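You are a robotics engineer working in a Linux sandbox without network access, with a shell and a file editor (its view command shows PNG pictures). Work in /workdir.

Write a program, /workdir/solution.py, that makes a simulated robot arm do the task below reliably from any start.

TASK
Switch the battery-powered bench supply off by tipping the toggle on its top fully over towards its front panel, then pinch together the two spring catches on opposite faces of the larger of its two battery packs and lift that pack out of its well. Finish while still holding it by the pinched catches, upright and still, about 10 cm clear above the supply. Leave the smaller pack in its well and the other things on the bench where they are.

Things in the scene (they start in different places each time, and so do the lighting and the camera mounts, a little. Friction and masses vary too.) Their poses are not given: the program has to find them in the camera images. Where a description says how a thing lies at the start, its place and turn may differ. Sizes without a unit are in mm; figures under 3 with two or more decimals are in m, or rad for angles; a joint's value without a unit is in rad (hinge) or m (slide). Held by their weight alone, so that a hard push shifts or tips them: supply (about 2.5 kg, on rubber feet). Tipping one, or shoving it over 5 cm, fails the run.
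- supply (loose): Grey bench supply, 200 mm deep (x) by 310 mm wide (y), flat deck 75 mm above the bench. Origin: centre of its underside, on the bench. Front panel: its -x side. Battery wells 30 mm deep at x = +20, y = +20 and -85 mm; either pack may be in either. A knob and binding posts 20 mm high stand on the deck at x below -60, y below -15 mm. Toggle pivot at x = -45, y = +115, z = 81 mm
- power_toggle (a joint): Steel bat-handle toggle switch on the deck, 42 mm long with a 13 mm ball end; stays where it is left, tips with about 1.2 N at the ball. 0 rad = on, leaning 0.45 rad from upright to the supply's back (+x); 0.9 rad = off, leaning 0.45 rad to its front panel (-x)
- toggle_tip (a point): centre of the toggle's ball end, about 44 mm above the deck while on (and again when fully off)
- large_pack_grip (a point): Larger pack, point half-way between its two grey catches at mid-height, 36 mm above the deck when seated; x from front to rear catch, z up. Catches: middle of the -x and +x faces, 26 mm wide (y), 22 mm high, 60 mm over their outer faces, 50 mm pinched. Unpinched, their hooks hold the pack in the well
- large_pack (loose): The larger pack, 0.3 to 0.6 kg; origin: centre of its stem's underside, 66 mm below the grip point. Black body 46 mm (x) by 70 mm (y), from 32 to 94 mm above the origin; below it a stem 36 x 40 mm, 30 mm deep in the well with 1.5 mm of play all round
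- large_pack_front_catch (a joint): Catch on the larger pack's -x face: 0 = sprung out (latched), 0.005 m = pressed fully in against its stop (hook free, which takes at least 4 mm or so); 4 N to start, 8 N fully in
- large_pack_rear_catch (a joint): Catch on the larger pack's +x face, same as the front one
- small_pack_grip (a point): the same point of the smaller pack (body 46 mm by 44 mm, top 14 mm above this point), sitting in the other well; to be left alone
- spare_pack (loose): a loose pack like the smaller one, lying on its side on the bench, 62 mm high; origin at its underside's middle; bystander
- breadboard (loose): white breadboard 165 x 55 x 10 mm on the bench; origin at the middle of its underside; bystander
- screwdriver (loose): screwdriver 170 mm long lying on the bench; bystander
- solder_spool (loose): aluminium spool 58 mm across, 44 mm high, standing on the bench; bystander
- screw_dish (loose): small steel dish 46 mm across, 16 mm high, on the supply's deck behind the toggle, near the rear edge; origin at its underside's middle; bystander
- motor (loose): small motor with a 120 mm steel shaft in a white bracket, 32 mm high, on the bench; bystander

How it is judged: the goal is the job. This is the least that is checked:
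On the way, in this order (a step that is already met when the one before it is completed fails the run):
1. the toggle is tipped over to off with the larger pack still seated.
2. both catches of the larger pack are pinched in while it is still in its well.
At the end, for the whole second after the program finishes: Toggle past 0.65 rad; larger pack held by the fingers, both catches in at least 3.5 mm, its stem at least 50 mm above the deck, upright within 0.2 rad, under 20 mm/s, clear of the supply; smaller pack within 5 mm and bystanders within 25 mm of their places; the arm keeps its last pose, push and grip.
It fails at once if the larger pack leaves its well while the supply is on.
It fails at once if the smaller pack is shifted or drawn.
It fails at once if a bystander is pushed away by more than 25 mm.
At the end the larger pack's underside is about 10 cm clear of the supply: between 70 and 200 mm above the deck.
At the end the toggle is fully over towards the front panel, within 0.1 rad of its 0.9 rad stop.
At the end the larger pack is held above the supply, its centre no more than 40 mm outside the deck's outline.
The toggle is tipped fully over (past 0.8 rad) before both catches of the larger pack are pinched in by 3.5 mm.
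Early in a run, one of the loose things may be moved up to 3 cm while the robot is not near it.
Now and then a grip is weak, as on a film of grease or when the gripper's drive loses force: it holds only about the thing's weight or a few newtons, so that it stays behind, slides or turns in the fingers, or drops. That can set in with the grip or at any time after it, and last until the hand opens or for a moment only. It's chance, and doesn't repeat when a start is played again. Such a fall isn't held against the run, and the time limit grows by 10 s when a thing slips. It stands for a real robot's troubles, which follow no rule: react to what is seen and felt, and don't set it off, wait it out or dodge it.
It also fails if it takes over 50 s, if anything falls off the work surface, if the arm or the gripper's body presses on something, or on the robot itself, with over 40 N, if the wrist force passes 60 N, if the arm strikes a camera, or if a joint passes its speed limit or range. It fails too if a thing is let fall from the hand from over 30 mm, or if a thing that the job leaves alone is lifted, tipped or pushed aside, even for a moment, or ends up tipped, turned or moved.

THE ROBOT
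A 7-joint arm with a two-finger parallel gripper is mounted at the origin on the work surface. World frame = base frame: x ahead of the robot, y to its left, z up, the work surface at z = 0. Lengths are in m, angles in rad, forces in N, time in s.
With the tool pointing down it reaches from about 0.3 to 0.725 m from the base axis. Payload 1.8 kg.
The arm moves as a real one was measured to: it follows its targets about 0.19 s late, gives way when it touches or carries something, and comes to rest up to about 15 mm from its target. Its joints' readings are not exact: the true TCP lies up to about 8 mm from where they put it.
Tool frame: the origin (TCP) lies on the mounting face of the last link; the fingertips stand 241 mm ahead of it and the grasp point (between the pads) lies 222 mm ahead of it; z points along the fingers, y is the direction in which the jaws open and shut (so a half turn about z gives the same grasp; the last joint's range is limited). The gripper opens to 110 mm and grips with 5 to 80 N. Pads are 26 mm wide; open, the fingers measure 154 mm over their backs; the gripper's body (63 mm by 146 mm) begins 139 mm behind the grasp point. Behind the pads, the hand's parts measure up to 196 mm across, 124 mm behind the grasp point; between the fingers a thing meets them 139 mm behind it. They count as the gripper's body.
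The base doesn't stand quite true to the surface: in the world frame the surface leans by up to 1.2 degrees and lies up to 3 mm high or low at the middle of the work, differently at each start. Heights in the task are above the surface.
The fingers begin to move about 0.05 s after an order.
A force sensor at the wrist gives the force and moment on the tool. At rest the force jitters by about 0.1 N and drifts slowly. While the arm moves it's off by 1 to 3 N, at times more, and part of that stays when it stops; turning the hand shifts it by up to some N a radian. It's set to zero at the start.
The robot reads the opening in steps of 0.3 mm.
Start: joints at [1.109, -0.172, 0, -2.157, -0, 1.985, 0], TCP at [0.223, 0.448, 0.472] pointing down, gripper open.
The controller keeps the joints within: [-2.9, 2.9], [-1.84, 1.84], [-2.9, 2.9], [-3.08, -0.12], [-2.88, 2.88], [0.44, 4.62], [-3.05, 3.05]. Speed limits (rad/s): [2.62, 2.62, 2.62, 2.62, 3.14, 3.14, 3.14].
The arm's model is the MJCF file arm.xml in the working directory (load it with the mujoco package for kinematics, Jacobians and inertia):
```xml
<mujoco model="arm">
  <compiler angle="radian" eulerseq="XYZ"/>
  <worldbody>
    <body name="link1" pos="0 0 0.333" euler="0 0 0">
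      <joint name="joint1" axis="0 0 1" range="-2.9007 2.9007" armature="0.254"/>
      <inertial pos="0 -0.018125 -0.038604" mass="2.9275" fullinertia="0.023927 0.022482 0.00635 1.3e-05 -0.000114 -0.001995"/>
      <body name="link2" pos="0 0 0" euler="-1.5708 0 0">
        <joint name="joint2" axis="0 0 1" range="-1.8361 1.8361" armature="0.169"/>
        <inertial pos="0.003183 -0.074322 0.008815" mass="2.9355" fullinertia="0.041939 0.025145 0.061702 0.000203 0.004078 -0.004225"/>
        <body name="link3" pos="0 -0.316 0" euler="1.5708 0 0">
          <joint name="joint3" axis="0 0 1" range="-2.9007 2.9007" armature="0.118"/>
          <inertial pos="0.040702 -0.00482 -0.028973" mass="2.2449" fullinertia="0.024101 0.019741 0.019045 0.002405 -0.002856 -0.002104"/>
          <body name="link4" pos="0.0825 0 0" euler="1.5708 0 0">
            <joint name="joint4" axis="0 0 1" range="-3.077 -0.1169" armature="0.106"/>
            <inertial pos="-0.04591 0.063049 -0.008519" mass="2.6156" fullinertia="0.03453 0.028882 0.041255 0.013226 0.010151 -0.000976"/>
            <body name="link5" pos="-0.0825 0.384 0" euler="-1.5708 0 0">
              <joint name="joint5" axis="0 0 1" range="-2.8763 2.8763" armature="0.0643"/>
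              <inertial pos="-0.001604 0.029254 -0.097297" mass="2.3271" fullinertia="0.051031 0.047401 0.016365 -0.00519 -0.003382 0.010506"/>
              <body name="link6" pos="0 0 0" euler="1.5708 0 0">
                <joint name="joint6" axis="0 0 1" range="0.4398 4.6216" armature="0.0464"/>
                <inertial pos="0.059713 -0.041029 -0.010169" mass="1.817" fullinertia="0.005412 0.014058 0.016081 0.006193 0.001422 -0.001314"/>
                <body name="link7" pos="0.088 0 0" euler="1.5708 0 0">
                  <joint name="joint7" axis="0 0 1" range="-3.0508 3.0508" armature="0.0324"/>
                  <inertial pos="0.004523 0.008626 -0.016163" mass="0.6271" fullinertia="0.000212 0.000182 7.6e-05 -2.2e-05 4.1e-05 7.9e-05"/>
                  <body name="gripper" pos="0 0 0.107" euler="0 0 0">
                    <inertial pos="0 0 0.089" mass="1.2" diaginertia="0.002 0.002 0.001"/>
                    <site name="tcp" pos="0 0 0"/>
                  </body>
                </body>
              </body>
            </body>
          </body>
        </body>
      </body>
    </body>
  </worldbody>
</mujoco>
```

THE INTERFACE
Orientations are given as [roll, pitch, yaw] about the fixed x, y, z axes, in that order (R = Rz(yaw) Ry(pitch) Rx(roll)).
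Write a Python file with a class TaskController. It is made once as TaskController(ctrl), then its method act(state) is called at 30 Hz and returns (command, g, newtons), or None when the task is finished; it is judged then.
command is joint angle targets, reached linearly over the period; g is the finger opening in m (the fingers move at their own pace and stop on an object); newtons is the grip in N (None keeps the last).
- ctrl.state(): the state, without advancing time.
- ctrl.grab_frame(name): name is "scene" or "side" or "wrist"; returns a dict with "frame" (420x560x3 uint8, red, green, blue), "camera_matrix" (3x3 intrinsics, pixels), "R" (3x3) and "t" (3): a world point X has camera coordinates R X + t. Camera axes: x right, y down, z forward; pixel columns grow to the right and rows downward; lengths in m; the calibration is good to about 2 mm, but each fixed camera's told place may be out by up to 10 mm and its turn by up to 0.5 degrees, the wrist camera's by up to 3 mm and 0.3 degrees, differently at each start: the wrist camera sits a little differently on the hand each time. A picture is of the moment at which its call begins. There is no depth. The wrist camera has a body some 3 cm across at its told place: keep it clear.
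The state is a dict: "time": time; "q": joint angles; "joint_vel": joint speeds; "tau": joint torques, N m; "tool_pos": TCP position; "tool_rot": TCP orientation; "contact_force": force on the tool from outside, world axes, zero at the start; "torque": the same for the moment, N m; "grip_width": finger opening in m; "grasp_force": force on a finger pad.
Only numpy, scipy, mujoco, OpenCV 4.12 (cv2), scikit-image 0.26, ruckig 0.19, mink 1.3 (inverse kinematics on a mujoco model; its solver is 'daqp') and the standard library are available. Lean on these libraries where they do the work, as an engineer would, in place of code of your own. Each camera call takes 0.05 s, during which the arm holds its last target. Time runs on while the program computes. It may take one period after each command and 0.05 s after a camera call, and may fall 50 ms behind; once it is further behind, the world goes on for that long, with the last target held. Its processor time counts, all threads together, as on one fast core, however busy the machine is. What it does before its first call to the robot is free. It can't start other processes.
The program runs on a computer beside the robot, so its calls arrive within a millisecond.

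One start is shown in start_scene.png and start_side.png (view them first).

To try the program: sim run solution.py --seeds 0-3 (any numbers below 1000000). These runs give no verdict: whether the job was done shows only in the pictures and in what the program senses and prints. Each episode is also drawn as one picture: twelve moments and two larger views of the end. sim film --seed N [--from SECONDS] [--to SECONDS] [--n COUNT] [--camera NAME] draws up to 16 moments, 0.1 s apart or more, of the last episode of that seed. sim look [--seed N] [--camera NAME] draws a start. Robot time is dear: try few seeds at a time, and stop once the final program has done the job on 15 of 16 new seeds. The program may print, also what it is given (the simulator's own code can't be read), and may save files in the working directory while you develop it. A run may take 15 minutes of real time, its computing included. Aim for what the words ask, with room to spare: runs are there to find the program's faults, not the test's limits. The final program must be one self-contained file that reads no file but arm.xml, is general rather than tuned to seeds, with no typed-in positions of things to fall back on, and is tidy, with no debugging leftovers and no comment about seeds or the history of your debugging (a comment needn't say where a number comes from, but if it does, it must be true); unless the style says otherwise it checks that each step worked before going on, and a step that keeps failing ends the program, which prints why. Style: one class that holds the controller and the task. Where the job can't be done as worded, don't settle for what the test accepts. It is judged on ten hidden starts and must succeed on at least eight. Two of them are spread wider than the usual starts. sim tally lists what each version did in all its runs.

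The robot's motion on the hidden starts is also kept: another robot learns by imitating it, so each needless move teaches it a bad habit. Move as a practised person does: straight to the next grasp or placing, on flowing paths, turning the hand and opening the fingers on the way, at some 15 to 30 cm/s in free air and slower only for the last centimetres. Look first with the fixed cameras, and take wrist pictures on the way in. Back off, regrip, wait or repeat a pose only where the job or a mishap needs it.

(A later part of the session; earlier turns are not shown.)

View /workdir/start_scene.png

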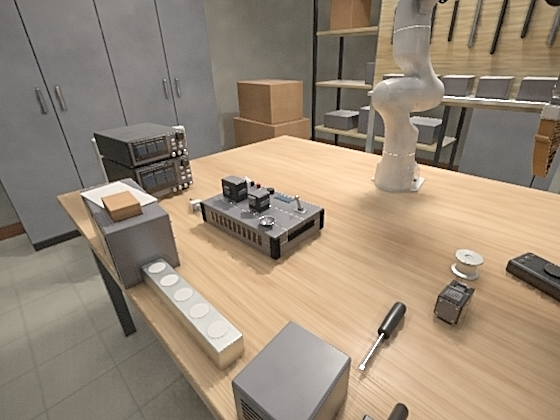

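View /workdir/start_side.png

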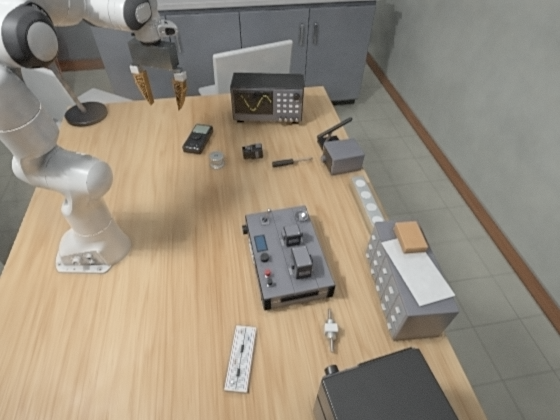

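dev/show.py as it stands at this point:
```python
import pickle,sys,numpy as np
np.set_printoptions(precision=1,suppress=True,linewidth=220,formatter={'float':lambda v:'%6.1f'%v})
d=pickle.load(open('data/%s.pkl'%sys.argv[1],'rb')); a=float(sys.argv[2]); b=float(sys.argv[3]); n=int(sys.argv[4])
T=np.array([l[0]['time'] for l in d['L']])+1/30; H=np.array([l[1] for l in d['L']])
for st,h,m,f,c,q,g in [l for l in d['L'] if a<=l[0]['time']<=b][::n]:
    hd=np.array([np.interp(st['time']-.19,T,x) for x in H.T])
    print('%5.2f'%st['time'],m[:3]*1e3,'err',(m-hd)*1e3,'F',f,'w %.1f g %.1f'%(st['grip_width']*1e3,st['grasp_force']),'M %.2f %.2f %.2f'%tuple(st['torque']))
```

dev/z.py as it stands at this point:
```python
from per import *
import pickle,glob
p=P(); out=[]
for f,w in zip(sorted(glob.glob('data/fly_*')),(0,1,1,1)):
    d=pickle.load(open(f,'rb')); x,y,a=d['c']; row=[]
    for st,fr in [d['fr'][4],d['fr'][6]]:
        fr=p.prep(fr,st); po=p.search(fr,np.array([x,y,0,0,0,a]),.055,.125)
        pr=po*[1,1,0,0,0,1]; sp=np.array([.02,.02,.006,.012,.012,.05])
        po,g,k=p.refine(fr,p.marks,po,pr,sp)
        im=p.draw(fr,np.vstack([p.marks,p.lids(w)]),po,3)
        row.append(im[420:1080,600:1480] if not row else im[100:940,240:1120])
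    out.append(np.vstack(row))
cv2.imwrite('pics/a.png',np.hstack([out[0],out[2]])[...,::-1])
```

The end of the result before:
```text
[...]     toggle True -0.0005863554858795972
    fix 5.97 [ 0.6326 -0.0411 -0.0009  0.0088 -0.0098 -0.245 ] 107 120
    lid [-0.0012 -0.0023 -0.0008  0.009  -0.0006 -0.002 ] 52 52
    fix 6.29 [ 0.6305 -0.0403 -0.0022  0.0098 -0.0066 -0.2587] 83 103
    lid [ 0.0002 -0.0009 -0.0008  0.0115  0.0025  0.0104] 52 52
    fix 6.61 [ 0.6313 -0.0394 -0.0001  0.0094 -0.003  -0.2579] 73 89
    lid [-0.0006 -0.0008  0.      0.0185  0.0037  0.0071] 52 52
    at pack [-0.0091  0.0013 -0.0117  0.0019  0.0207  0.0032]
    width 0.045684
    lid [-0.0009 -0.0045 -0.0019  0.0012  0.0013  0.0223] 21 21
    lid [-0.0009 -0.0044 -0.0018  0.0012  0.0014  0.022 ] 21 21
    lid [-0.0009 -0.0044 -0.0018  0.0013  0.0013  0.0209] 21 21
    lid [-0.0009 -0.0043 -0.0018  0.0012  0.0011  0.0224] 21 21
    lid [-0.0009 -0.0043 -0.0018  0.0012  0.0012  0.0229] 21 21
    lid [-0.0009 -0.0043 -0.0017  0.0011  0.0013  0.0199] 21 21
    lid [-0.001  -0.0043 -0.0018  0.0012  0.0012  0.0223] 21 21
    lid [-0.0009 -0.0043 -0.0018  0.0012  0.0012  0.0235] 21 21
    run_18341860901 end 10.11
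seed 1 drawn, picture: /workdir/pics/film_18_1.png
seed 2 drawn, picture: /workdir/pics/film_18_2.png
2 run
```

View /workdir/pics/film_18_1.png

```bash
cd /workdir; python dev/show.py run_18338326294 0 20 3; echo; python dev/show.py run_18341860901 3 20 3
cat > dev/fr.py <<'E'
import pickle,sys,numpy as np,cv2
out=[]
for t in sys.argv[1:]:
    t,*k=t.split(':'); d=pickle.load(open('data/%s.pkl'%t,'rb'))
    print([round(f[1]['time'],2) for f in d['F']])
    for i in (map(int,k[0].split(',')) if k else range(2,len(d['F']))):
        n,st,f=d['F'][i][:3]; im=f['frame'].copy(); cv2.putText(im,'%d %.2f'%(i,st['time']),(5,20),0,.6,(0,255,0),2); out.append(im)
while len(out)%3: out.append(out[0]*0)
cv2.imwrite('pics/a.png',np.vstack([np.hstack(out[i:i+3]) for i in range(0,len(out),3)])[...,::-1])
E
python dev/fr.py run_18338326294:6,7,-1 run_18341860901:7,8,-1
```

View /workdir/pics/a.png

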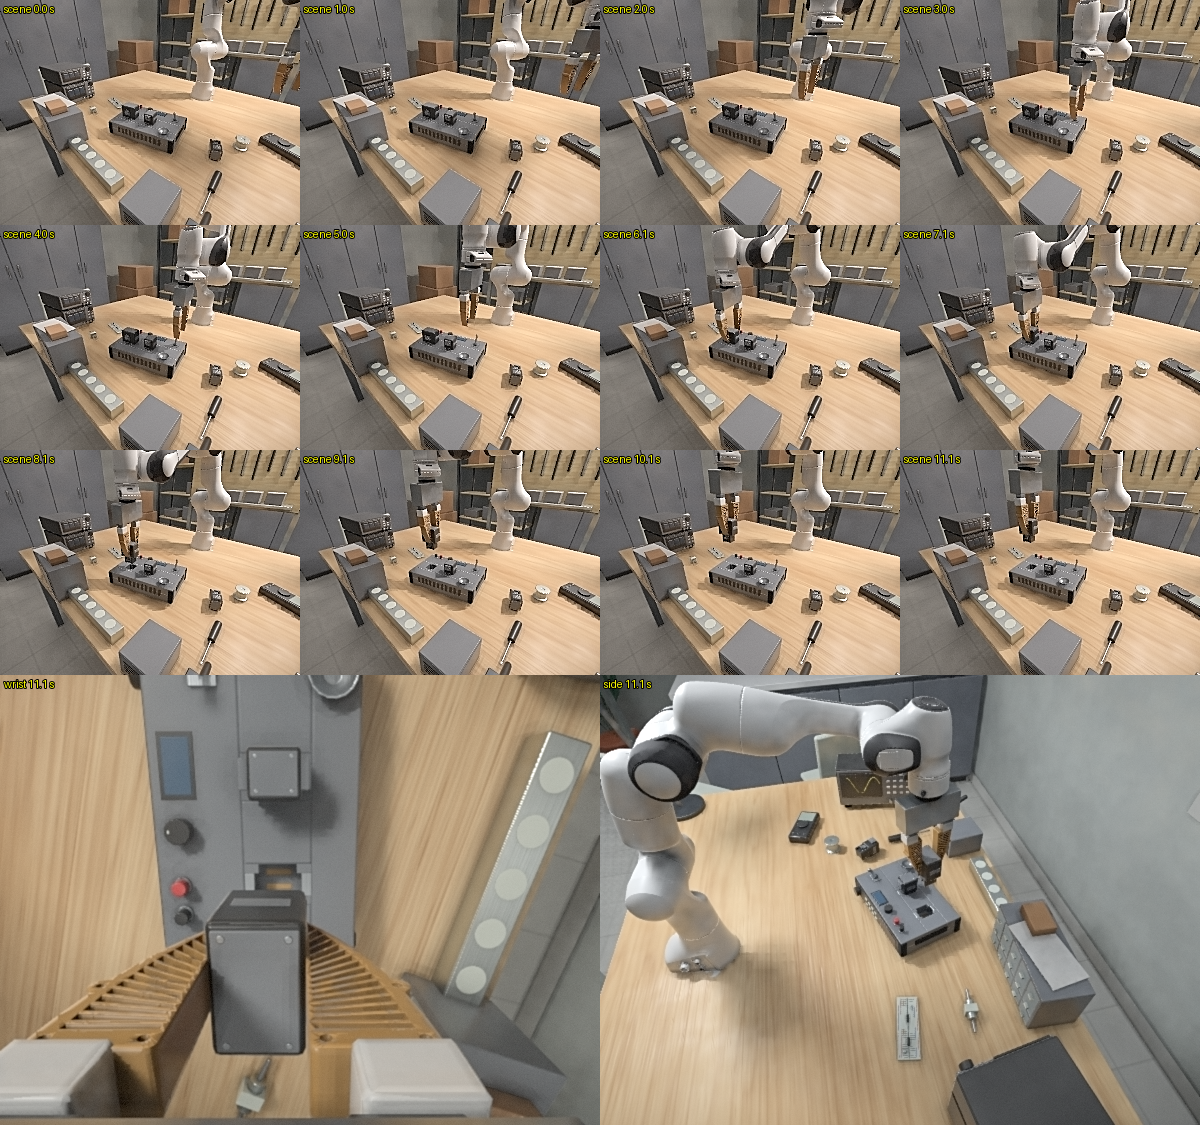

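```text
 0.17 [-246.3  516.0  251.7] err [  -0.0    0.0    0.0   -0.0   -0.0   -0.0] F [   0.0   -0.1   -0.2] w 110.5 g 0.0 M -0.00 -0.01 -0.00
 0.28 [-246.3  516.0  251.7] err [  -0.0    0.0   -0.0   -0.0    0.0   -0.0] F [  -0.1   -0.0   -0.2] w 101.5 g 0.0 M 0.01 -0.01 -0.00
 0.38 [-246.4  515.8  251.5] err [  -0.1   -0.1   -0.2   -0.4    0.1   -0.0] F [  -0.1    0.1   -0.2] w 91.4 g 0.0 M 0.00 -0.01 -0.00
 0.47 [-246.6  515.5  251.1] err [  -0.5   -0.0   -0.5   -1.1    0.5   -0.8] F [  -0.0    0.4    0.1] w 90.2 g 0.0 M 0.03 0.02 -0.00
 0.57 [-245.7  513.6  250.1] err [  -0.7    0.3   -1.5   -3.2    1.3   -0.1] F [  -0.1    1.0    0.7] w 90.0 g 0.0 M 0.11 0.08 -0.01
 0.68 [-242.5  507.1  248.2] err [  -0.3   -0.4   -3.2   -7.2    3.1    0.6] F [  -0.8    1.2   -0.6] w 90.0 g 0.0 M 0.09 0.08 -0.00
 0.78 [-236.7  496.3  247.1] err [   0.7   -1.2   -3.9   -9.6    4.6   -0.2] F [  -0.2    1.2   -1.3] w 90.0 g 0.0 M 0.10 0.06 -0.00
 0.88 [-228.2  482.0  247.7] err [   2.1   -1.1   -2.6   -7.4    4.2   -1.2] F [  -0.4    0.9   -0.2] w 90.0 g 0.0 M 0.09 0.05 -0.00
 0.97 [-218.1  464.3  249.0] err [   3.3   -0.3   -0.5   -2.3    2.0   -2.0] F [   0.6    0.5   -0.1] w 90.0 g 0.0 M 0.08 0.02 -0.01
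 1.07 [-207.7  442.6  249.2] err [   3.0   -0.1    1.0    0.5    0.4   -3.3] F [  -0.2    1.3    0.6] w 90.0 g 0.0 M 0.04 0.02 0.00
 1.18 [-197.4  418.4  248.0] err [   1.8   -0.7    1.2    1.0    0.0   -4.8] F [  -0.7    0.6   -0.7] w 90.0 g 0.0 M -0.01 0.00 0.00
 1.27 [-186.8  393.5  245.7] err [   0.8   -1.7    0.7    1.3   -0.3   -5.1] F [   0.7    0.6    0.6] w 90.0 g 0.0 M -0.04 -0.00 -0.01
 1.38 [-175.9  369.1  243.0] err [   0.1   -2.3   -0.1    1.4   -0.6   -4.4] F [   0.9    0.6    0.4] w 90.0 g 0.0 M -0.05 -0.01 -0.01
 1.48 [-165.6  344.9  239.2] err [  -1.3   -2.5   -1.7   -0.6    1.8   -3.5] F [   1.3    0.8    0.7] w 90.0 g 0.0 M -0.02 -0.05 -0.01
 1.57 [-155.3  321.4  234.4] err [  -2.6   -2.3   -3.8   -2.5    4.7   -2.6] F [  -0.3    0.7   -2.0] w 90.0 g 0.0 M -0.16 0.15 0.00
 1.68 [-139.6  299.9  233.6] err [   1.6    0.1   -1.7    4.2   -6.5   -1.7] F [  -0.1    1.2   -0.3] w 90.0 g 0.0 M -0.01 -0.02 -0.01
 1.77 [-125.5  277.1  234.3] err [   4.1    1.0    2.5    7.2  -14.2   -1.3] F [   0.6    1.2    0.5] w 90.0 g 0.0 M 0.01 -0.09 0.00
 1.88 [-115.6  252.6  232.4] err [   2.5    0.2    4.7    4.8  -11.5   -1.3] F [   0.8    0.8    1.3] w 90.0 g 0.0 M -0.10 0.07 -0.01
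 1.98 [-104.7  228.5  227.6] err [   1.9   -0.3    4.8    4.2  -12.7   -1.3] F [   0.6    0.6    0.7] w 90.0 g 0.0 M -0.08 0.02 -0.01
 2.08 [ -93.4  205.0  220.2] err [   1.8   -0.5    3.3    3.3  -13.7   -1.2] F [   1.3    0.5    0.3] w 90.0 g 0.0 M -0.08 0.00 -0.00
 2.23 [ -74.2  175.5  201.8] err [   4.2    4.5   -3.3    3.6  -11.1  -12.9] F [   2.6    0.5    0.1] w 90.0 g 0.0 M -0.11 -0.07 0.00
 2.33 [ -65.4  155.6  191.0] err [   2.6    6.2   -3.2    2.8   -7.1  -17.9] F [   1.2    0.8    0.7] w 90.0 g 0.0 M -0.05 -0.01 -0.01
 2.42 [ -56.8  136.8  178.0] err [   2.5    5.3   -1.9    2.4   -6.5  -12.7] F [   1.2   -0.4    0.4] w 90.0 g 0.0 M -0.13 -0.10 -0.01
 2.58 [ -52.1  116.2  152.2] err [   0.3   -1.2   -2.8    6.6    5.7   -7.6] F [   1.7   -0.0   -0.5] w 90.0 g 0.0 M -0.23 -0.18 -0.01
 2.67 [ -57.4  113.0  131.8] err [  -5.9   -2.5   -9.9    8.3   27.9   -1.2] F [   1.3   -0.7   -0.4] w 90.0 g 0.0 M -0.22 -0.11 -0.01
 2.83 [ -58.9  116.6  112.1] err [  -7.7    1.6  -17.7   14.0   27.9    1.9] F [   0.3    0.9   -3.3] w 90.0 g 0.0 M -0.07 0.03 -0.01
 2.92 [ -52.1  120.4  117.0] err [  -0.9    5.4  -10.4   12.3    6.1    4.9] F [  -0.1    2.2   -1.8] w 90.0 g 0.0 M 0.09 0.11 -0.00
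 3.02 [ -44.8  119.2  129.2] err [   6.5    4.2    2.2    7.7  -16.6    2.1] F [   1.9    0.4    1.0] w 90.0 g 0.0 M 0.02 -0.20 -0.01
 3.12 [ -46.9  116.6  136.6] err [   4.5    1.6    9.6    4.7  -14.6    0.5] F [   1.8    0.3    3.2] w 90.0 g 0.0 M -0.02 -0.23 -0.02
 3.23 [ -57.8  115.8  130.5] err [  -4.7    0.8    3.5    4.3    9.1   -0.0] F [   1.4    0.4   -0.0] w 90.0 g 0.0 M -0.09 0.02 -0.01
 3.33 [ -65.4  116.1  121.3] err [  -7.6    1.1   -5.7    4.1   19.6    0.9] F [   0.4    1.1   -1.1] w 90.0 g 0.5 M -0.00 -0.15 -0.00
 3.42 [ -65.0  116.2  119.6] err [  -0.5    1.2   -7.4    3.4    9.9    1.1] F [   1.8    1.0   -0.7] w 90.0 g 0.1 M -0.00 -0.18 -0.01
 3.52 [ -67.0  116.3  122.5] err [   4.5    1.3   -4.5    3.0    4.5    1.0] F [   2.3    0.9   -1.1] w 90.0 g 0.5 M 0.06 -0.41 -0.02
 3.62 [ -72.9  116.3  125.4] err [   5.6    1.3   -1.6    2.4    1.8    0.7] F [   2.8    0.7   -1.3] w 90.0 g 0.7 M 0.13 -0.49 -0.00
 3.73 [ -81.4  116.2  127.3] err [   4.1    1.2    0.3    2.0    1.7   -0.2] F [   3.1    1.5   -0.8] w 90.0 g 0.8 M 0.28 -0.49 0.02
 3.83 [ -90.0  116.3  128.0] err [   2.5    1.3    1.0    1.9    1.1   -1.2] F [   2.9    1.1   -1.6] w 90.0 g 1.1 M 0.29 -0.63 -0.00
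 3.92 [ -96.2  116.0  128.1] err [   3.3    1.0    1.1    1.0   -4.1   -1.9] F [   3.0    1.1   -0.6] w 90.0 g 1.1 M 0.31 -0.77 0.00
 4.03 [ -99.5  115.7  128.9] err [   6.0    0.7    1.9    0.1  -12.2   -2.5] F [   5.5    1.1   -0.3] w 90.0 g 2.4 M 0.56 -1.80 0.01
 4.12 [-101.2  115.8  130.3] err [   7.7    0.8    3.3   -0.2  -16.1   -2.7] F [   9.5    0.2   -1.3] w 90.0 g 4.1 M 0.64 -2.90 -0.03
 4.22 [-102.5  115.6  130.1] err [   7.1    0.6    3.1   -0.4  -15.3   -2.7] F [   9.8    0.3    0.4] w 90.2 g 4.6 M 0.72 -3.05 -0.01
 4.33 [-102.5  115.6  130.2] err [   6.8    0.6    2.3   -0.4  -15.4   -2.3] F [  10.0    0.3   -0.3] w 90.2 g 4.5 M 0.73 -3.08 -0.02
 4.42 [-101.7  115.5  132.3] err [   6.4    0.6    0.7   -0.6  -16.3   -1.7] F [   4.4    0.3   -2.5] w 90.0 g 1.8 M 0.32 -1.20 -0.00
 4.53 [-101.7  114.7  139.9] err [   3.4    0.7    0.5   -0.3   -9.5   -0.7] F [   3.2    1.5   -1.6] w 90.0 g 0.6 M 0.17 -0.42 -0.00
 4.62 [-101.9  111.1  153.1] err [  -2.2    0.4    2.0    0.3    1.4   -0.3] F [   1.2    1.2   -0.1] w 90.0 g 0.0 M 0.04 0.06 -0.01
 4.72 [ -99.7  103.2  166.3] err [  -8.2    0.1    1.8    0.7    9.2   -0.2] F [   0.7    1.1    0.8] w 90.0 g 0.0 M 0.01 0.05 -0.00
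 4.83 [ -93.7   91.6  176.3] err [ -12.0    0.4   -0.1    0.8   10.0   -0.5] F [   0.4    1.6   -0.0] w 90.0 g 0.0 M -0.01 0.08 -0.01
 4.92 [ -83.3   77.2  184.7] err [ -12.0    0.4   -0.8    0.3    5.9   -1.2] F [   0.3    1.3   -0.2] w 90.0 g 0.0 M -0.02 0.02 -0.01
 5.03 [ -71.2   61.0  191.5] err [ -10.2   -0.0   -0.7   -0.0    3.3   -1.7] F [   0.5    0.7    0.5] w 90.0 g 0.0 M -0.03 -0.02 -0.01
 5.12 [ -59.5   44.1  195.8] err [  -8.7   -0.4   -0.9    0.1    3.8   -1.9] F [   1.2    0.3    0.8] w 90.0 g 0.0 M -0.03 -0.04 -0.01
 5.22 [ -48.9   27.0  197.8] err [  -8.1   -0.3   -1.9    0.7    6.0   -1.8] F [   1.2    1.2    0.4] w 90.0 g 0.0 M -0.04 -0.05 -0.01
 5.33 [ -39.0   10.0  198.3] err [  -8.0    0.0   -3.1    1.5    7.8   -1.5] F [   0.2    0.7    0.5] w 90.0 g 0.0 M -0.05 -0.04 -0.01
 5.42 [ -29.3   -7.0  198.0] err [  -7.9    0.6   -3.7    2.0    8.7   -1.2] F [   0.7    0.6   -0.6] w 90.0 g 0.0 M -0.05 -0.04 -0.01
 5.53 [ -19.7  -24.1  197.0] err [  -7.8    1.0   -3.9    2.5    8.9   -0.9] F [   1.3    0.5    0.7] w 90.0 g 0.0 M -0.05 -0.05 -0.01
 5.62 [ -10.2  -41.2  194.6] err [  -7.6    1.4   -3.9    3.0    8.9   -0.8] F [   0.7    1.2    0.6] w 90.0 g 0.0 M -0.05 -0.05 -0.01
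 5.78 [   6.3  -62.7  187.5] err [  -4.4    4.8   -1.6    5.9    7.6   -1.3] F [   1.0    0.8    0.7] w 90.0 g 0.0 M -0.12 -0.11 -0.00
 5.88 [  14.9  -75.3  175.5] err [  -2.0    3.7    1.1    5.2    5.0   -1.9] F [   0.8    0.1    1.1] w 90.0 g 0.0 M -0.11 -0.04 -0.01
 5.97 [  21.9  -83.6  157.8] err [   2.8   -0.2    2.2    1.5   -0.3   -1.0] F [   1.6   -0.6    2.6] w 90.0 g 0.0 M -0.15 -0.44 0.00
 6.12 [  17.3  -82.1  117.7] err [  -2.6    2.8  -13.0   13.4   27.0   15.3] F [   1.3    1.2   -1.8] w 90.0 g 0.0 M -0.05 -0.10 -0.01
 6.22 [  14.8  -80.2   98.4] err [  -5.2    4.8  -21.3   16.8   34.3   16.5] F [  -1.9    2.4    3.2] w 90.0 g 5.2 M 0.08 0.54 0.01
 6.33 [  19.2  -82.0  103.2] err [  -0.8    3.0  -10.4   10.2   17.5   14.3] F [   0.9    0.7   -1.2] w 90.0 g 0.0 M -0.05 -0.13 -0.01
 6.42 [  24.1  -84.4  113.7] err [   4.1    0.6    2.4    1.0   -2.4    8.7] F [   1.7    1.0    1.2] w 90.0 g 0.0 M -0.04 -0.06 -0.01
 6.53 [  24.8  -85.1  118.8] err [   4.8   -0.1    7.8   -2.4   -8.7    4.5] F [   1.3    0.3    1.8] w 90.0 g 0.0 M -0.04 -0.10 -0.01
 6.62 [  20.2  -83.5  114.0] err [   0.2    1.5    3.0    1.4    1.0    3.4] F [   1.4    0.7    1.4] w 90.0 g 0.0 M -0.04 -0.09 -0.01
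 6.72 [  12.8  -80.8  103.1] err [  -7.2    4.2   -7.9    8.6   19.7    3.4] F [  -0.4    0.4   -0.9] w 88.3 g 0.0 M -0.03 0.13 -0.01
 6.83 [  20.8  -82.9  102.3] err [   0.8    2.1   -8.7    1.6   -0.2    4.6] F [   3.8    2.3   -6.2] w 57.8 g 5.5 M 0.61 -0.60 0.01
 6.92 [  25.0  -84.4  108.6] err [   5.0    0.6   -2.4   -1.4   -7.6    4.9] F [   0.5    2.2   -4.9] w 45.1 g 45.0 M 0.33 0.17 -0.01
 7.03 [  22.3  -84.1  111.4] err [   2.3    0.9    0.4    1.1   -0.6    3.3] F [   1.2    0.9   -2.8] w 45.1 g 45.1 M 0.06 -0.26 -0.00
 7.12 [  22.0  -84.1  111.2] err [   2.0    0.9    0.2    1.3   -0.4    3.1] F [   4.6    1.2   -3.0] w 45.1 g 45.0 M 0.43 -1.28 0.05
 7.22 [  22.0  -84.1  110.0] err [   2.0    0.9   -1.0    0.7   -2.1    3.1] F [   4.5    0.6   -4.0] w 45.1 g 45.0 M 0.34 -1.32 0.06
 7.33 [  21.9  -84.0  109.2] err [   1.9    1.0   -1.8    0.5   -2.5    3.1] F [   6.0    0.5   -4.4] w 45.1 g 45.0 M 0.39 -1.85 0.07
 7.47 [  21.9  -84.0  109.2] err [   1.9    1.0   -1.8    0.5   -2.5    3.2] F [   5.9    0.7   -4.0] w 45.1 g 45.0 M 0.42 -1.85 0.08
 7.58 [  21.9  -84.0  109.3] err [   1.9    1.0   -1.8    0.5   -2.6    3.1] F [   5.8    0.6   -4.4] w 45.1 g 45.0 M 0.43 -1.80 0.08
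 7.72 [  22.3  -84.2  110.1] err [   2.3    0.8   -2.8    0.2   -3.5    2.7] F [   3.2    0.9   -6.0] w 45.1 g 45.0 M 0.25 -0.78 0.03
 7.83 [  22.4  -84.7  114.4] err [   2.4    0.3   -3.7    0.1   -3.4    1.7] F [   2.0    2.4   -6.4] w 45.1 g 45.0 M 0.48 -0.44 0.02
 7.92 [  22.4  -85.2  125.8] err [   2.4   -0.2   -2.4    0.3   -1.7    1.2] F [   0.9    0.7   -5.8] w 45.1 g 45.0 M 0.10 -0.12 -0.01
 8.07 [  21.6  -85.8  153.6] err [   1.6   -0.8    4.8   -0.9   -3.0    0.1] F [   0.5    1.5   -3.8] w 45.1 g 45.0 M -0.01 -0.03 0.00
 8.18 [  20.4  -85.9  171.7] err [   0.4   -0.9    7.9   -2.6   -6.4   -0.6] F [   0.8    0.9   -3.7] w 45.1 g 45.0 M -0.02 -0.04 -0.01
 8.28 [  18.3  -85.6  186.9] err [  -1.7   -0.6    8.1   -2.5   -5.1   -1.3] F [   0.3    1.0   -3.8] w 45.1 g 45.0 M -0.01 0.01 -0.01
 8.43 [  16.2  -85.4  204.4] err [  -3.8   -0.4    3.2   -0.8    0.5   -2.1] F [   0.5    0.6   -3.4] w 45.1 g 45.0 M -0.02 0.03 -0.00
 8.53 [  16.0  -85.4  213.0] err [  -4.0   -0.4   -2.7    0.6    4.9   -2.2] F [   0.4    1.0   -5.3] w 45.1 g 45.0 M -0.05 0.02 -0.01
 8.68 [  18.5  -85.6  228.8] err [  -1.5   -0.6   -4.1   -0.1    3.9   -1.2] F [   0.8    0.7   -5.0] w 45.1 g 45.0 M -0.02 -0.07 -0.01
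 8.78 [  20.4  -86.0  239.5] err [   0.4   -1.0    0.8   -2.6   -2.3   -0.7] F [   1.4    0.8   -3.6] w 45.1 g 45.0 M 0.03 -0.13 -0.01
 8.88 [  20.0  -85.9  245.1] err [   0.0   -0.9    4.5   -3.0   -3.2   -0.9] F [   0.9    0.6   -2.1] w 45.1 g 45.0 M -0.03 -0.13 -0.01
 9.03 [  15.0  -83.8  236.6] err [  -5.0    1.2   -4.4    3.8   14.9   -0.6] F [   0.4    0.6   -4.3] w 45.1 g 45.0 M 0.00 -0.00 -0.00
 9.12 [  13.1  -82.9  228.0] err [  -6.9    2.1  -13.0    8.1   26.1   -0.2] F [  -0.5    1.6   -7.8] w 45.1 g 45.0 M 0.02 0.21 -0.03
 9.22 [  20.4  -85.8  232.5] err [   0.4   -0.8   -8.5    0.3    5.2   -0.4] F [   2.1    0.7   -6.3] w 45.1 g 45.0 M -0.01 -0.17 -0.02
 9.38 [  26.0  -88.3  249.7] err [   6.0   -3.3    8.7   -8.7  -18.3   -1.1] F [   0.8   -0.1   -3.1] w 45.1 g 45.0 M -0.06 -0.12 -0.01
 9.47 [  18.5  -85.5  249.5] err [  -1.5   -0.5    8.5   -2.3   -1.1   -1.1] F [  -0.1    0.9   -0.6] w 45.1 g 45.0 M -0.03 0.06 -0.01
 9.62 [   9.0  -81.4  227.9] err [ -11.0    3.6  -13.1   10.6   32.7   -0.2] F [  -1.4    1.3   -6.9] w 45.1 g 45.0 M 0.03 0.38 -0.02
 9.72 [  15.4  -83.6  222.4] err [  -4.6    1.4  -18.6    6.8   22.1    0.0] F [   0.7    0.5   -9.7] w 45.1 g 45.0 M -0.02 0.06 -0.02

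 3.02 [ -54.1  115.1  115.9] err [  -2.9    0.1  -13.1  -15.0   31.2    9.1] F [  -0.3   -0.7   -2.5] w 90.0 g 0.0 M -0.08 0.03 -0.00
 3.12 [ -51.0  120.1  120.2] err [   0.2    5.1   -7.0   -7.1   15.7   11.2] F [  -0.1    1.0   -0.8] w 90.0 g 0.0 M 0.08 -0.04 0.00
 3.23 [ -48.6  120.9  127.4] err [   2.6    5.9    0.4   -2.7    4.3    8.3] F [   0.5    0.0    0.6] w 90.0 g 0.0 M -0.02 -0.06 0.00
 3.33 [ -48.8  118.9  131.3] err [   2.6    3.9    4.3   -1.4   -0.2    5.2] F [   0.7   -0.2    1.2] w 90.0 g 0.0 M -0.09 -0.04 -0.00
 3.42 [ -52.2  116.9  130.5] err [   0.9    1.9    3.5   -1.6    2.4    3.0] F [   0.3   -0.5    0.6] w 90.0 g 0.0 M -0.10 0.01 -0.01
 3.52 [ -56.9  116.0  127.0] err [   0.9    1.0    0.0   -1.3    5.0    3.0] F [   0.6   -0.1   -0.0] w 90.0 g 0.0 M -0.10 -0.00 0.00
 3.62 [ -62.7  116.2  123.8] err [   1.8    1.2   -3.2   -1.7    6.0    2.8] F [   0.4   -0.7   -0.5] w 90.0 g 0.0 M -0.11 -0.00 -0.00
 3.73 [ -69.6  117.3  122.8] err [   1.9    2.3   -4.2   -1.7    5.8    2.1] F [   0.1   -0.3   -0.2] w 90.0 g 0.3 M -0.13 -0.10 -0.01
 3.83 [ -75.0  118.1  124.8] err [   3.5    3.1   -2.2    0.6   -0.1    0.3] F [   1.7   -0.7   -0.1] w 90.0 g 0.8 M -0.51 -0.41 -0.06
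 3.92 [ -81.6  117.1  127.1] err [   3.9    2.1    0.1    1.6   -2.7    0.8] F [   1.8    0.6   -0.0] w 90.0 g 0.7 M -0.07 -0.46 0.01
 4.03 [ -89.3  117.0  128.2] err [   3.2    2.0    1.2    1.9   -3.5    2.8] F [   2.0    0.2   -0.6] w 90.0 g 0.8 M -0.07 -0.49 0.00
 4.12 [ -97.0  117.3  128.0] err [   2.5    2.3    1.0    2.1   -3.9    1.9] F [   2.1   -0.5   -0.4] w 90.0 g 1.2 M -0.35 -0.79 -0.03
 4.22 [-102.4  117.2  127.5] err [   3.2    2.2    0.5    3.1   -6.5    0.8] F [   5.2    0.1   -1.2] w 90.0 g 2.9 M -0.67 -1.87 -0.04
 4.33 [-103.3  116.9  128.3] err [   5.6    1.9    1.3    5.7  -12.6    0.2] F [   7.1    1.2   -0.5] w 90.0 g 3.1 M -0.20 -2.36 0.01
 4.42 [-104.0  116.4  128.9] err [   5.8    1.4    1.9    5.8  -13.0   -0.1] F [   8.3    1.8    0.1] w 90.0 g 3.7 M -0.12 -2.88 0.03
 4.53 [-104.0  116.4  128.9] err [   5.6    1.4    1.5    5.8  -13.0   -0.0] F [   9.0    2.2   -0.2] w 90.0 g 3.8 M -0.15 -2.95 0.03
 4.62 [-103.3  116.5  130.5] err [   5.5    1.5    0.5    6.2  -13.9   -0.3] F [   3.8    0.2   -1.5] w 90.0 g 1.5 M -0.27 -1.14 -0.02
 4.72 [-104.2  115.6  137.4] err [   2.6    0.9    0.9    3.4   -7.8   -1.3] F [   2.8    0.6   -3.2] w 90.0 g 1.5 M -0.19 -0.75 -0.00
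 4.83 [-103.4  112.4  150.0] err [  -0.9    0.0    2.8    0.2   -1.7   -3.7] F [  -0.6    1.5   -1.1] w 90.0 g 0.0 M 0.05 0.13 0.01
 4.92 [ -99.4  105.5  165.7] err [  -3.9   -0.9    5.3   -0.9    0.1   -3.1] F [  -0.9    0.3    0.4] w 90.0 g 0.0 M 0.03 0.07 0.00
 5.03 [ -93.3   94.1  177.0] err [  -7.2   -1.5    3.9   -2.9    4.8   -0.4] F [  -0.1    0.5    0.8] w 90.0 g 0.0 M 0.04 0.03 0.00
 5.12 [ -85.8   78.9  181.5] err [  -9.9   -2.7   -1.4   -5.4   10.9    0.4] F [  -0.2   -0.2   -0.2] w 90.0 g 0.0 M -0.02 0.09 0.00
 5.22 [ -75.0   62.1  185.0] err [  -9.5   -4.0   -5.1   -5.9   11.9   -0.5] F [  -0.1    0.3   -0.8] w 90.0 g 0.0 M -0.05 0.05 0.00
 5.33 [ -62.7   44.9  189.4] err [  -7.4   -4.8   -5.8   -5.6   10.4   -1.5] F [   0.5    0.3   -0.3] w 90.0 g 0.0 M -0.09 0.00 -0.00
 5.42 [ -51.4   27.9  193.9] err [  -6.2   -4.8   -4.7   -5.0    9.6   -2.0] F [  -0.1    0.4    0.2] w 90.0 g 0.0 M -0.10 0.00 -0.01
 5.53 [ -41.5   11.7  196.9] err [  -6.2   -3.9   -3.7   -3.9   10.0   -1.8] F [  -0.9   -0.2    0.3] w 90.0 g 0.0 M -0.08 0.01 0.00
 5.62 [ -32.1   -4.6  197.8] err [  -6.6   -2.7   -3.6   -3.6   10.2   -0.8] F [  -0.1    0.2    0.6] w 90.0 g 0.0 M -0.07 0.02 0.00
 5.72 [ -22.5  -21.1  196.9] err [  -6.7   -1.8   -4.1   -3.6   10.1    0.1] F [   0.5    0.1    0.7] w 90.0 g 0.0 M -0.06 0.04 0.00
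 5.83 [ -12.5  -38.3  194.4] err [  -6.3   -1.5   -4.8   -3.5    9.5    0.2] F [   0.1    0.2    0.3] w 90.0 g 0.0 M -0.06 0.02 -0.00
 5.97 [   1.5  -61.6  189.5] err [  -6.1    0.7   -2.6   -0.9   10.8   -1.7] F [  -0.6   -0.2    0.3] w 90.0 g 0.0 M -0.13 0.12 0.00
 6.08 [  11.7  -74.9  181.1] err [  -3.4    1.1    1.1    0.5    4.6   -3.2] F [  -0.4   -1.0    2.0] w 90.0 g 0.0 M -0.19 0.08 -0.00
 6.17 [  19.4  -82.8  166.1] err [   0.8   -0.5    4.3    0.9   -1.8   -2.6] F [   1.7   -0.4    3.4] w 90.0 g 0.0 M -0.27 -0.29 -0.01
 6.33 [  15.5  -85.3  125.9] err [  -4.4   -0.4   -9.6   -0.5   26.0   12.7] F [  -0.1   -0.2   -1.4] w 90.0 g 0.0 M -0.16 0.01 0.00
 6.42 [  12.2  -82.7  103.0] err [  -7.8    2.2  -19.8    0.4   36.7   16.4] F [  -0.1   -0.1   -2.9] w 90.0 g 0.0 M -0.07 0.04 0.00
 6.53 [  15.9  -81.9  102.7] err [  -4.1    3.1  -12.4    1.3   23.7   12.5] F [   0.2   -0.5   -1.7] w 90.0 g 0.0 M -0.10 0.10 0.00
 6.67 [  24.5  -82.6  117.0] err [   4.5    2.4    5.8    3.8  -16.1    4.2] F [  -0.2   -0.1    0.4] w 90.0 g 0.0 M -0.07 0.07 0.00
 6.78 [  24.2  -82.8  118.9] err [   4.2    2.2    7.9    3.9  -18.2    3.5] F [   1.3    0.4    2.9] w 90.0 g 0.0 M -0.13 -0.20 -0.01
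 6.88 [  14.8  -83.4  107.2] err [  -5.2    1.6   -3.8    2.6    7.2    3.3] F [  -0.3   -0.3    0.8] w 90.0 g 0.0 M -0.06 0.17 0.01
 6.97 [  10.9  -83.7   97.5] err [  -9.1    1.3  -13.5    1.8   22.9    3.2] F [  -2.3   -0.5    4.8] w 90.0 g 4.9 M -0.01 0.30 0.02
 7.08 [  19.1  -83.2  104.8] err [  -0.9    1.8   -6.2    2.7    6.4    3.3] F [   0.4    0.3   -1.8] w 70.2 g 0.0 M -0.08 -0.00 0.00
 7.17 [  24.3  -82.8  115.2] err [   4.3    2.2    4.2    3.3   -5.5    3.5] F [  -1.0    0.3   -4.1] w 46.0 g 44.1 M -0.08 0.38 0.01
 7.28 [  22.2  -83.1  114.5] err [   2.2    1.9    3.5    3.1   -2.7    3.3] F [   4.1   -0.1   -3.1] w 45.7 g 44.2 M -0.40 -1.52 0.02
 7.38 [  21.9  -83.6  110.0] err [   1.9    1.4   -1.0    2.9   -4.9    2.5] F [  -2.9    0.6   10.5] w 45.7 g 44.6 M 0.40 0.60 0.08
 7.47 [  22.0  -83.7  110.4] err [   2.0    1.3   -0.6    2.8   -5.3    2.4] F [   0.6    0.7    0.6] w 45.7 g 44.6 M 0.16 -0.41 0.02
 7.58 [  21.9  -83.7  110.5] err [   1.9    1.3   -0.5    2.8   -5.3    2.4] F [   1.1    0.9    0.1] w 45.7 g 44.6 M 0.10 -0.50 0.01
 7.72 [  21.9  -83.7  110.5] err [   1.9    1.3   -0.5    2.8   -5.2    2.4] F [   1.4    0.9    0.2] w 45.7 g 44.6 M 0.08 -0.59 0.01
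 7.83 [  21.9  -83.7  110.4] err [   1.9    1.3   -0.6    2.8   -5.1    2.4] F [   1.4    1.0   -0.0] w 45.7 g 44.6 M 0.06 -0.66 0.01
 7.92 [  21.9  -83.7  110.6] err [   1.9    1.3   -0.7    2.8   -5.0    2.2] F [   2.0    0.8   -2.7] w 45.7 g 44.6 M -0.04 -0.84 0.01
 8.07 [  22.3  -84.1  112.5] err [   2.3    0.9   -3.3    2.5   -3.5    1.6] F [   1.0    0.4   -5.8] w 45.7 g 44.6 M -0.13 -0.51 0.02
 8.18 [  22.7  -84.2  119.2] err [   2.7    0.8   -5.3    2.4   -0.6    1.3] F [   0.6    0.1   -7.7] w 45.7 g 44.6 M -0.04 -0.20 0.01
 8.32 [  22.7  -84.5  143.1] err [   2.7    0.5   -0.7    2.3    1.3    0.3] F [   0.3    0.3   -6.0] w 45.7 g 44.7 M -0.11 -0.05 -0.00
 8.43 [  21.8  -84.8  162.5] err [   1.8    0.2    3.7    2.4   -2.1   -0.1] F [   1.0   -0.4   -5.1] w 45.7 g 44.7 M -0.14 -0.06 -0.01
 8.53 [  19.9  -84.9  180.2] err [  -0.1    0.1    6.5    2.6   -3.4   -0.0] F [   0.6   -0.2   -5.0] w 45.7 g 44.7 M -0.11 0.04 -0.00
 8.68 [  17.4  -84.6  202.5] err [  -2.6    0.4    6.3    2.8   -1.9    0.3] F [  -0.2    0.6   -4.5] w 45.7 g 44.7 M -0.07 0.08 -0.00
 8.78 [  16.9  -84.5  213.2] err [  -3.1    0.5    2.1    2.8   -0.1    0.1] F [   0.0   -0.2   -5.0] w 45.7 g 44.7 M -0.09 0.03 0.01
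 8.88 [  16.4  -84.4  221.4] err [  -3.6    0.6   -2.9    2.6    5.8    0.0] F [   0.1   -0.1   -5.7] w 45.7 g 44.7 M -0.10 0.05 0.01
 9.03 [  18.2  -84.5  233.0] err [  -1.8    0.5   -4.3    2.6    5.7   -0.1] F [  -0.2   -0.5   -5.1] w 45.7 g 44.7 M -0.11 -0.01 -0.01
 9.12 [  20.2  -84.4  239.1] err [   0.2    0.6   -1.1    2.9    1.2   -0.0] F [   0.7   -0.5   -5.1] w 45.7 g 44.7 M -0.13 -0.05 -0.01
 9.28 [  20.4  -84.3  241.7] err [   0.4    0.7    0.7    2.9    0.2    0.0] F [   1.3    0.1   -4.4] w 45.7 g 44.7 M -0.15 -0.25 -0.01
 9.38 [  17.0  -84.6  237.3] err [  -3.0    0.4   -3.7    2.5    9.3   -0.1] F [  -0.1    0.0   -5.4] w 45.7 g 44.7 M -0.10 0.01 0.00
 9.47 [  14.7  -84.7  234.2] err [  -5.3    0.3   -6.8    2.1   15.7   -0.1] F [   0.1    0.0   -7.1] w 45.7 g 44.7 M -0.10 0.03 -0.01
 9.62 [  19.7  -84.4  240.2] err [  -0.3    0.6   -0.8    2.8    2.6   -0.0] F [  -0.3   -0.4   -5.0] w 45.7 g 44.7 M -0.12 0.03 0.01
 9.72 [  23.1  -84.2  244.6] err [   3.1    0.8    3.6    3.3   -6.5   -0.1] F [   1.6   -0.1   -3.2] w 45.7 g 44.7 M -0.16 -0.33 -0.01
 9.82 [  20.5  -84.3  241.4] err [   0.5    0.7    0.4    2.9    0.2   -0.4] F [   1.3   -0.2   -4.7] w 45.7 g 44.7 M -0.16 -0.19 -0.00
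 9.97 [  12.9  -84.8  231.7] err [  -7.1    0.2   -9.3    1.9   20.5   -0.6] F [  -0.1   -0.4   -6.5] w 45.7 g 44.7 M -0.09 0.08 -0.00
10.07 [  15.0  -84.8  233.9] err [  -5.0    0.2   -7.1    1.9   14.8   -0.5] F [  -0.5   -0.4   -7.4] w 45.7 g 44.7 M -0.10 0.11 -0.00
[0.0, 0.05, 2.14, 2.46, 2.77, 5.72, 6.04, 7.36, 7.67, 7.99, 8.31, 8.62, 8.94, 9.26, 9.57]
[0.0, 0.05, 2.34, 2.66, 2.98, 5.92, 6.24, 6.56, 7.64, 7.96, 8.28, 8.59, 8.91, 9.22, 9.54, 9.86]
```

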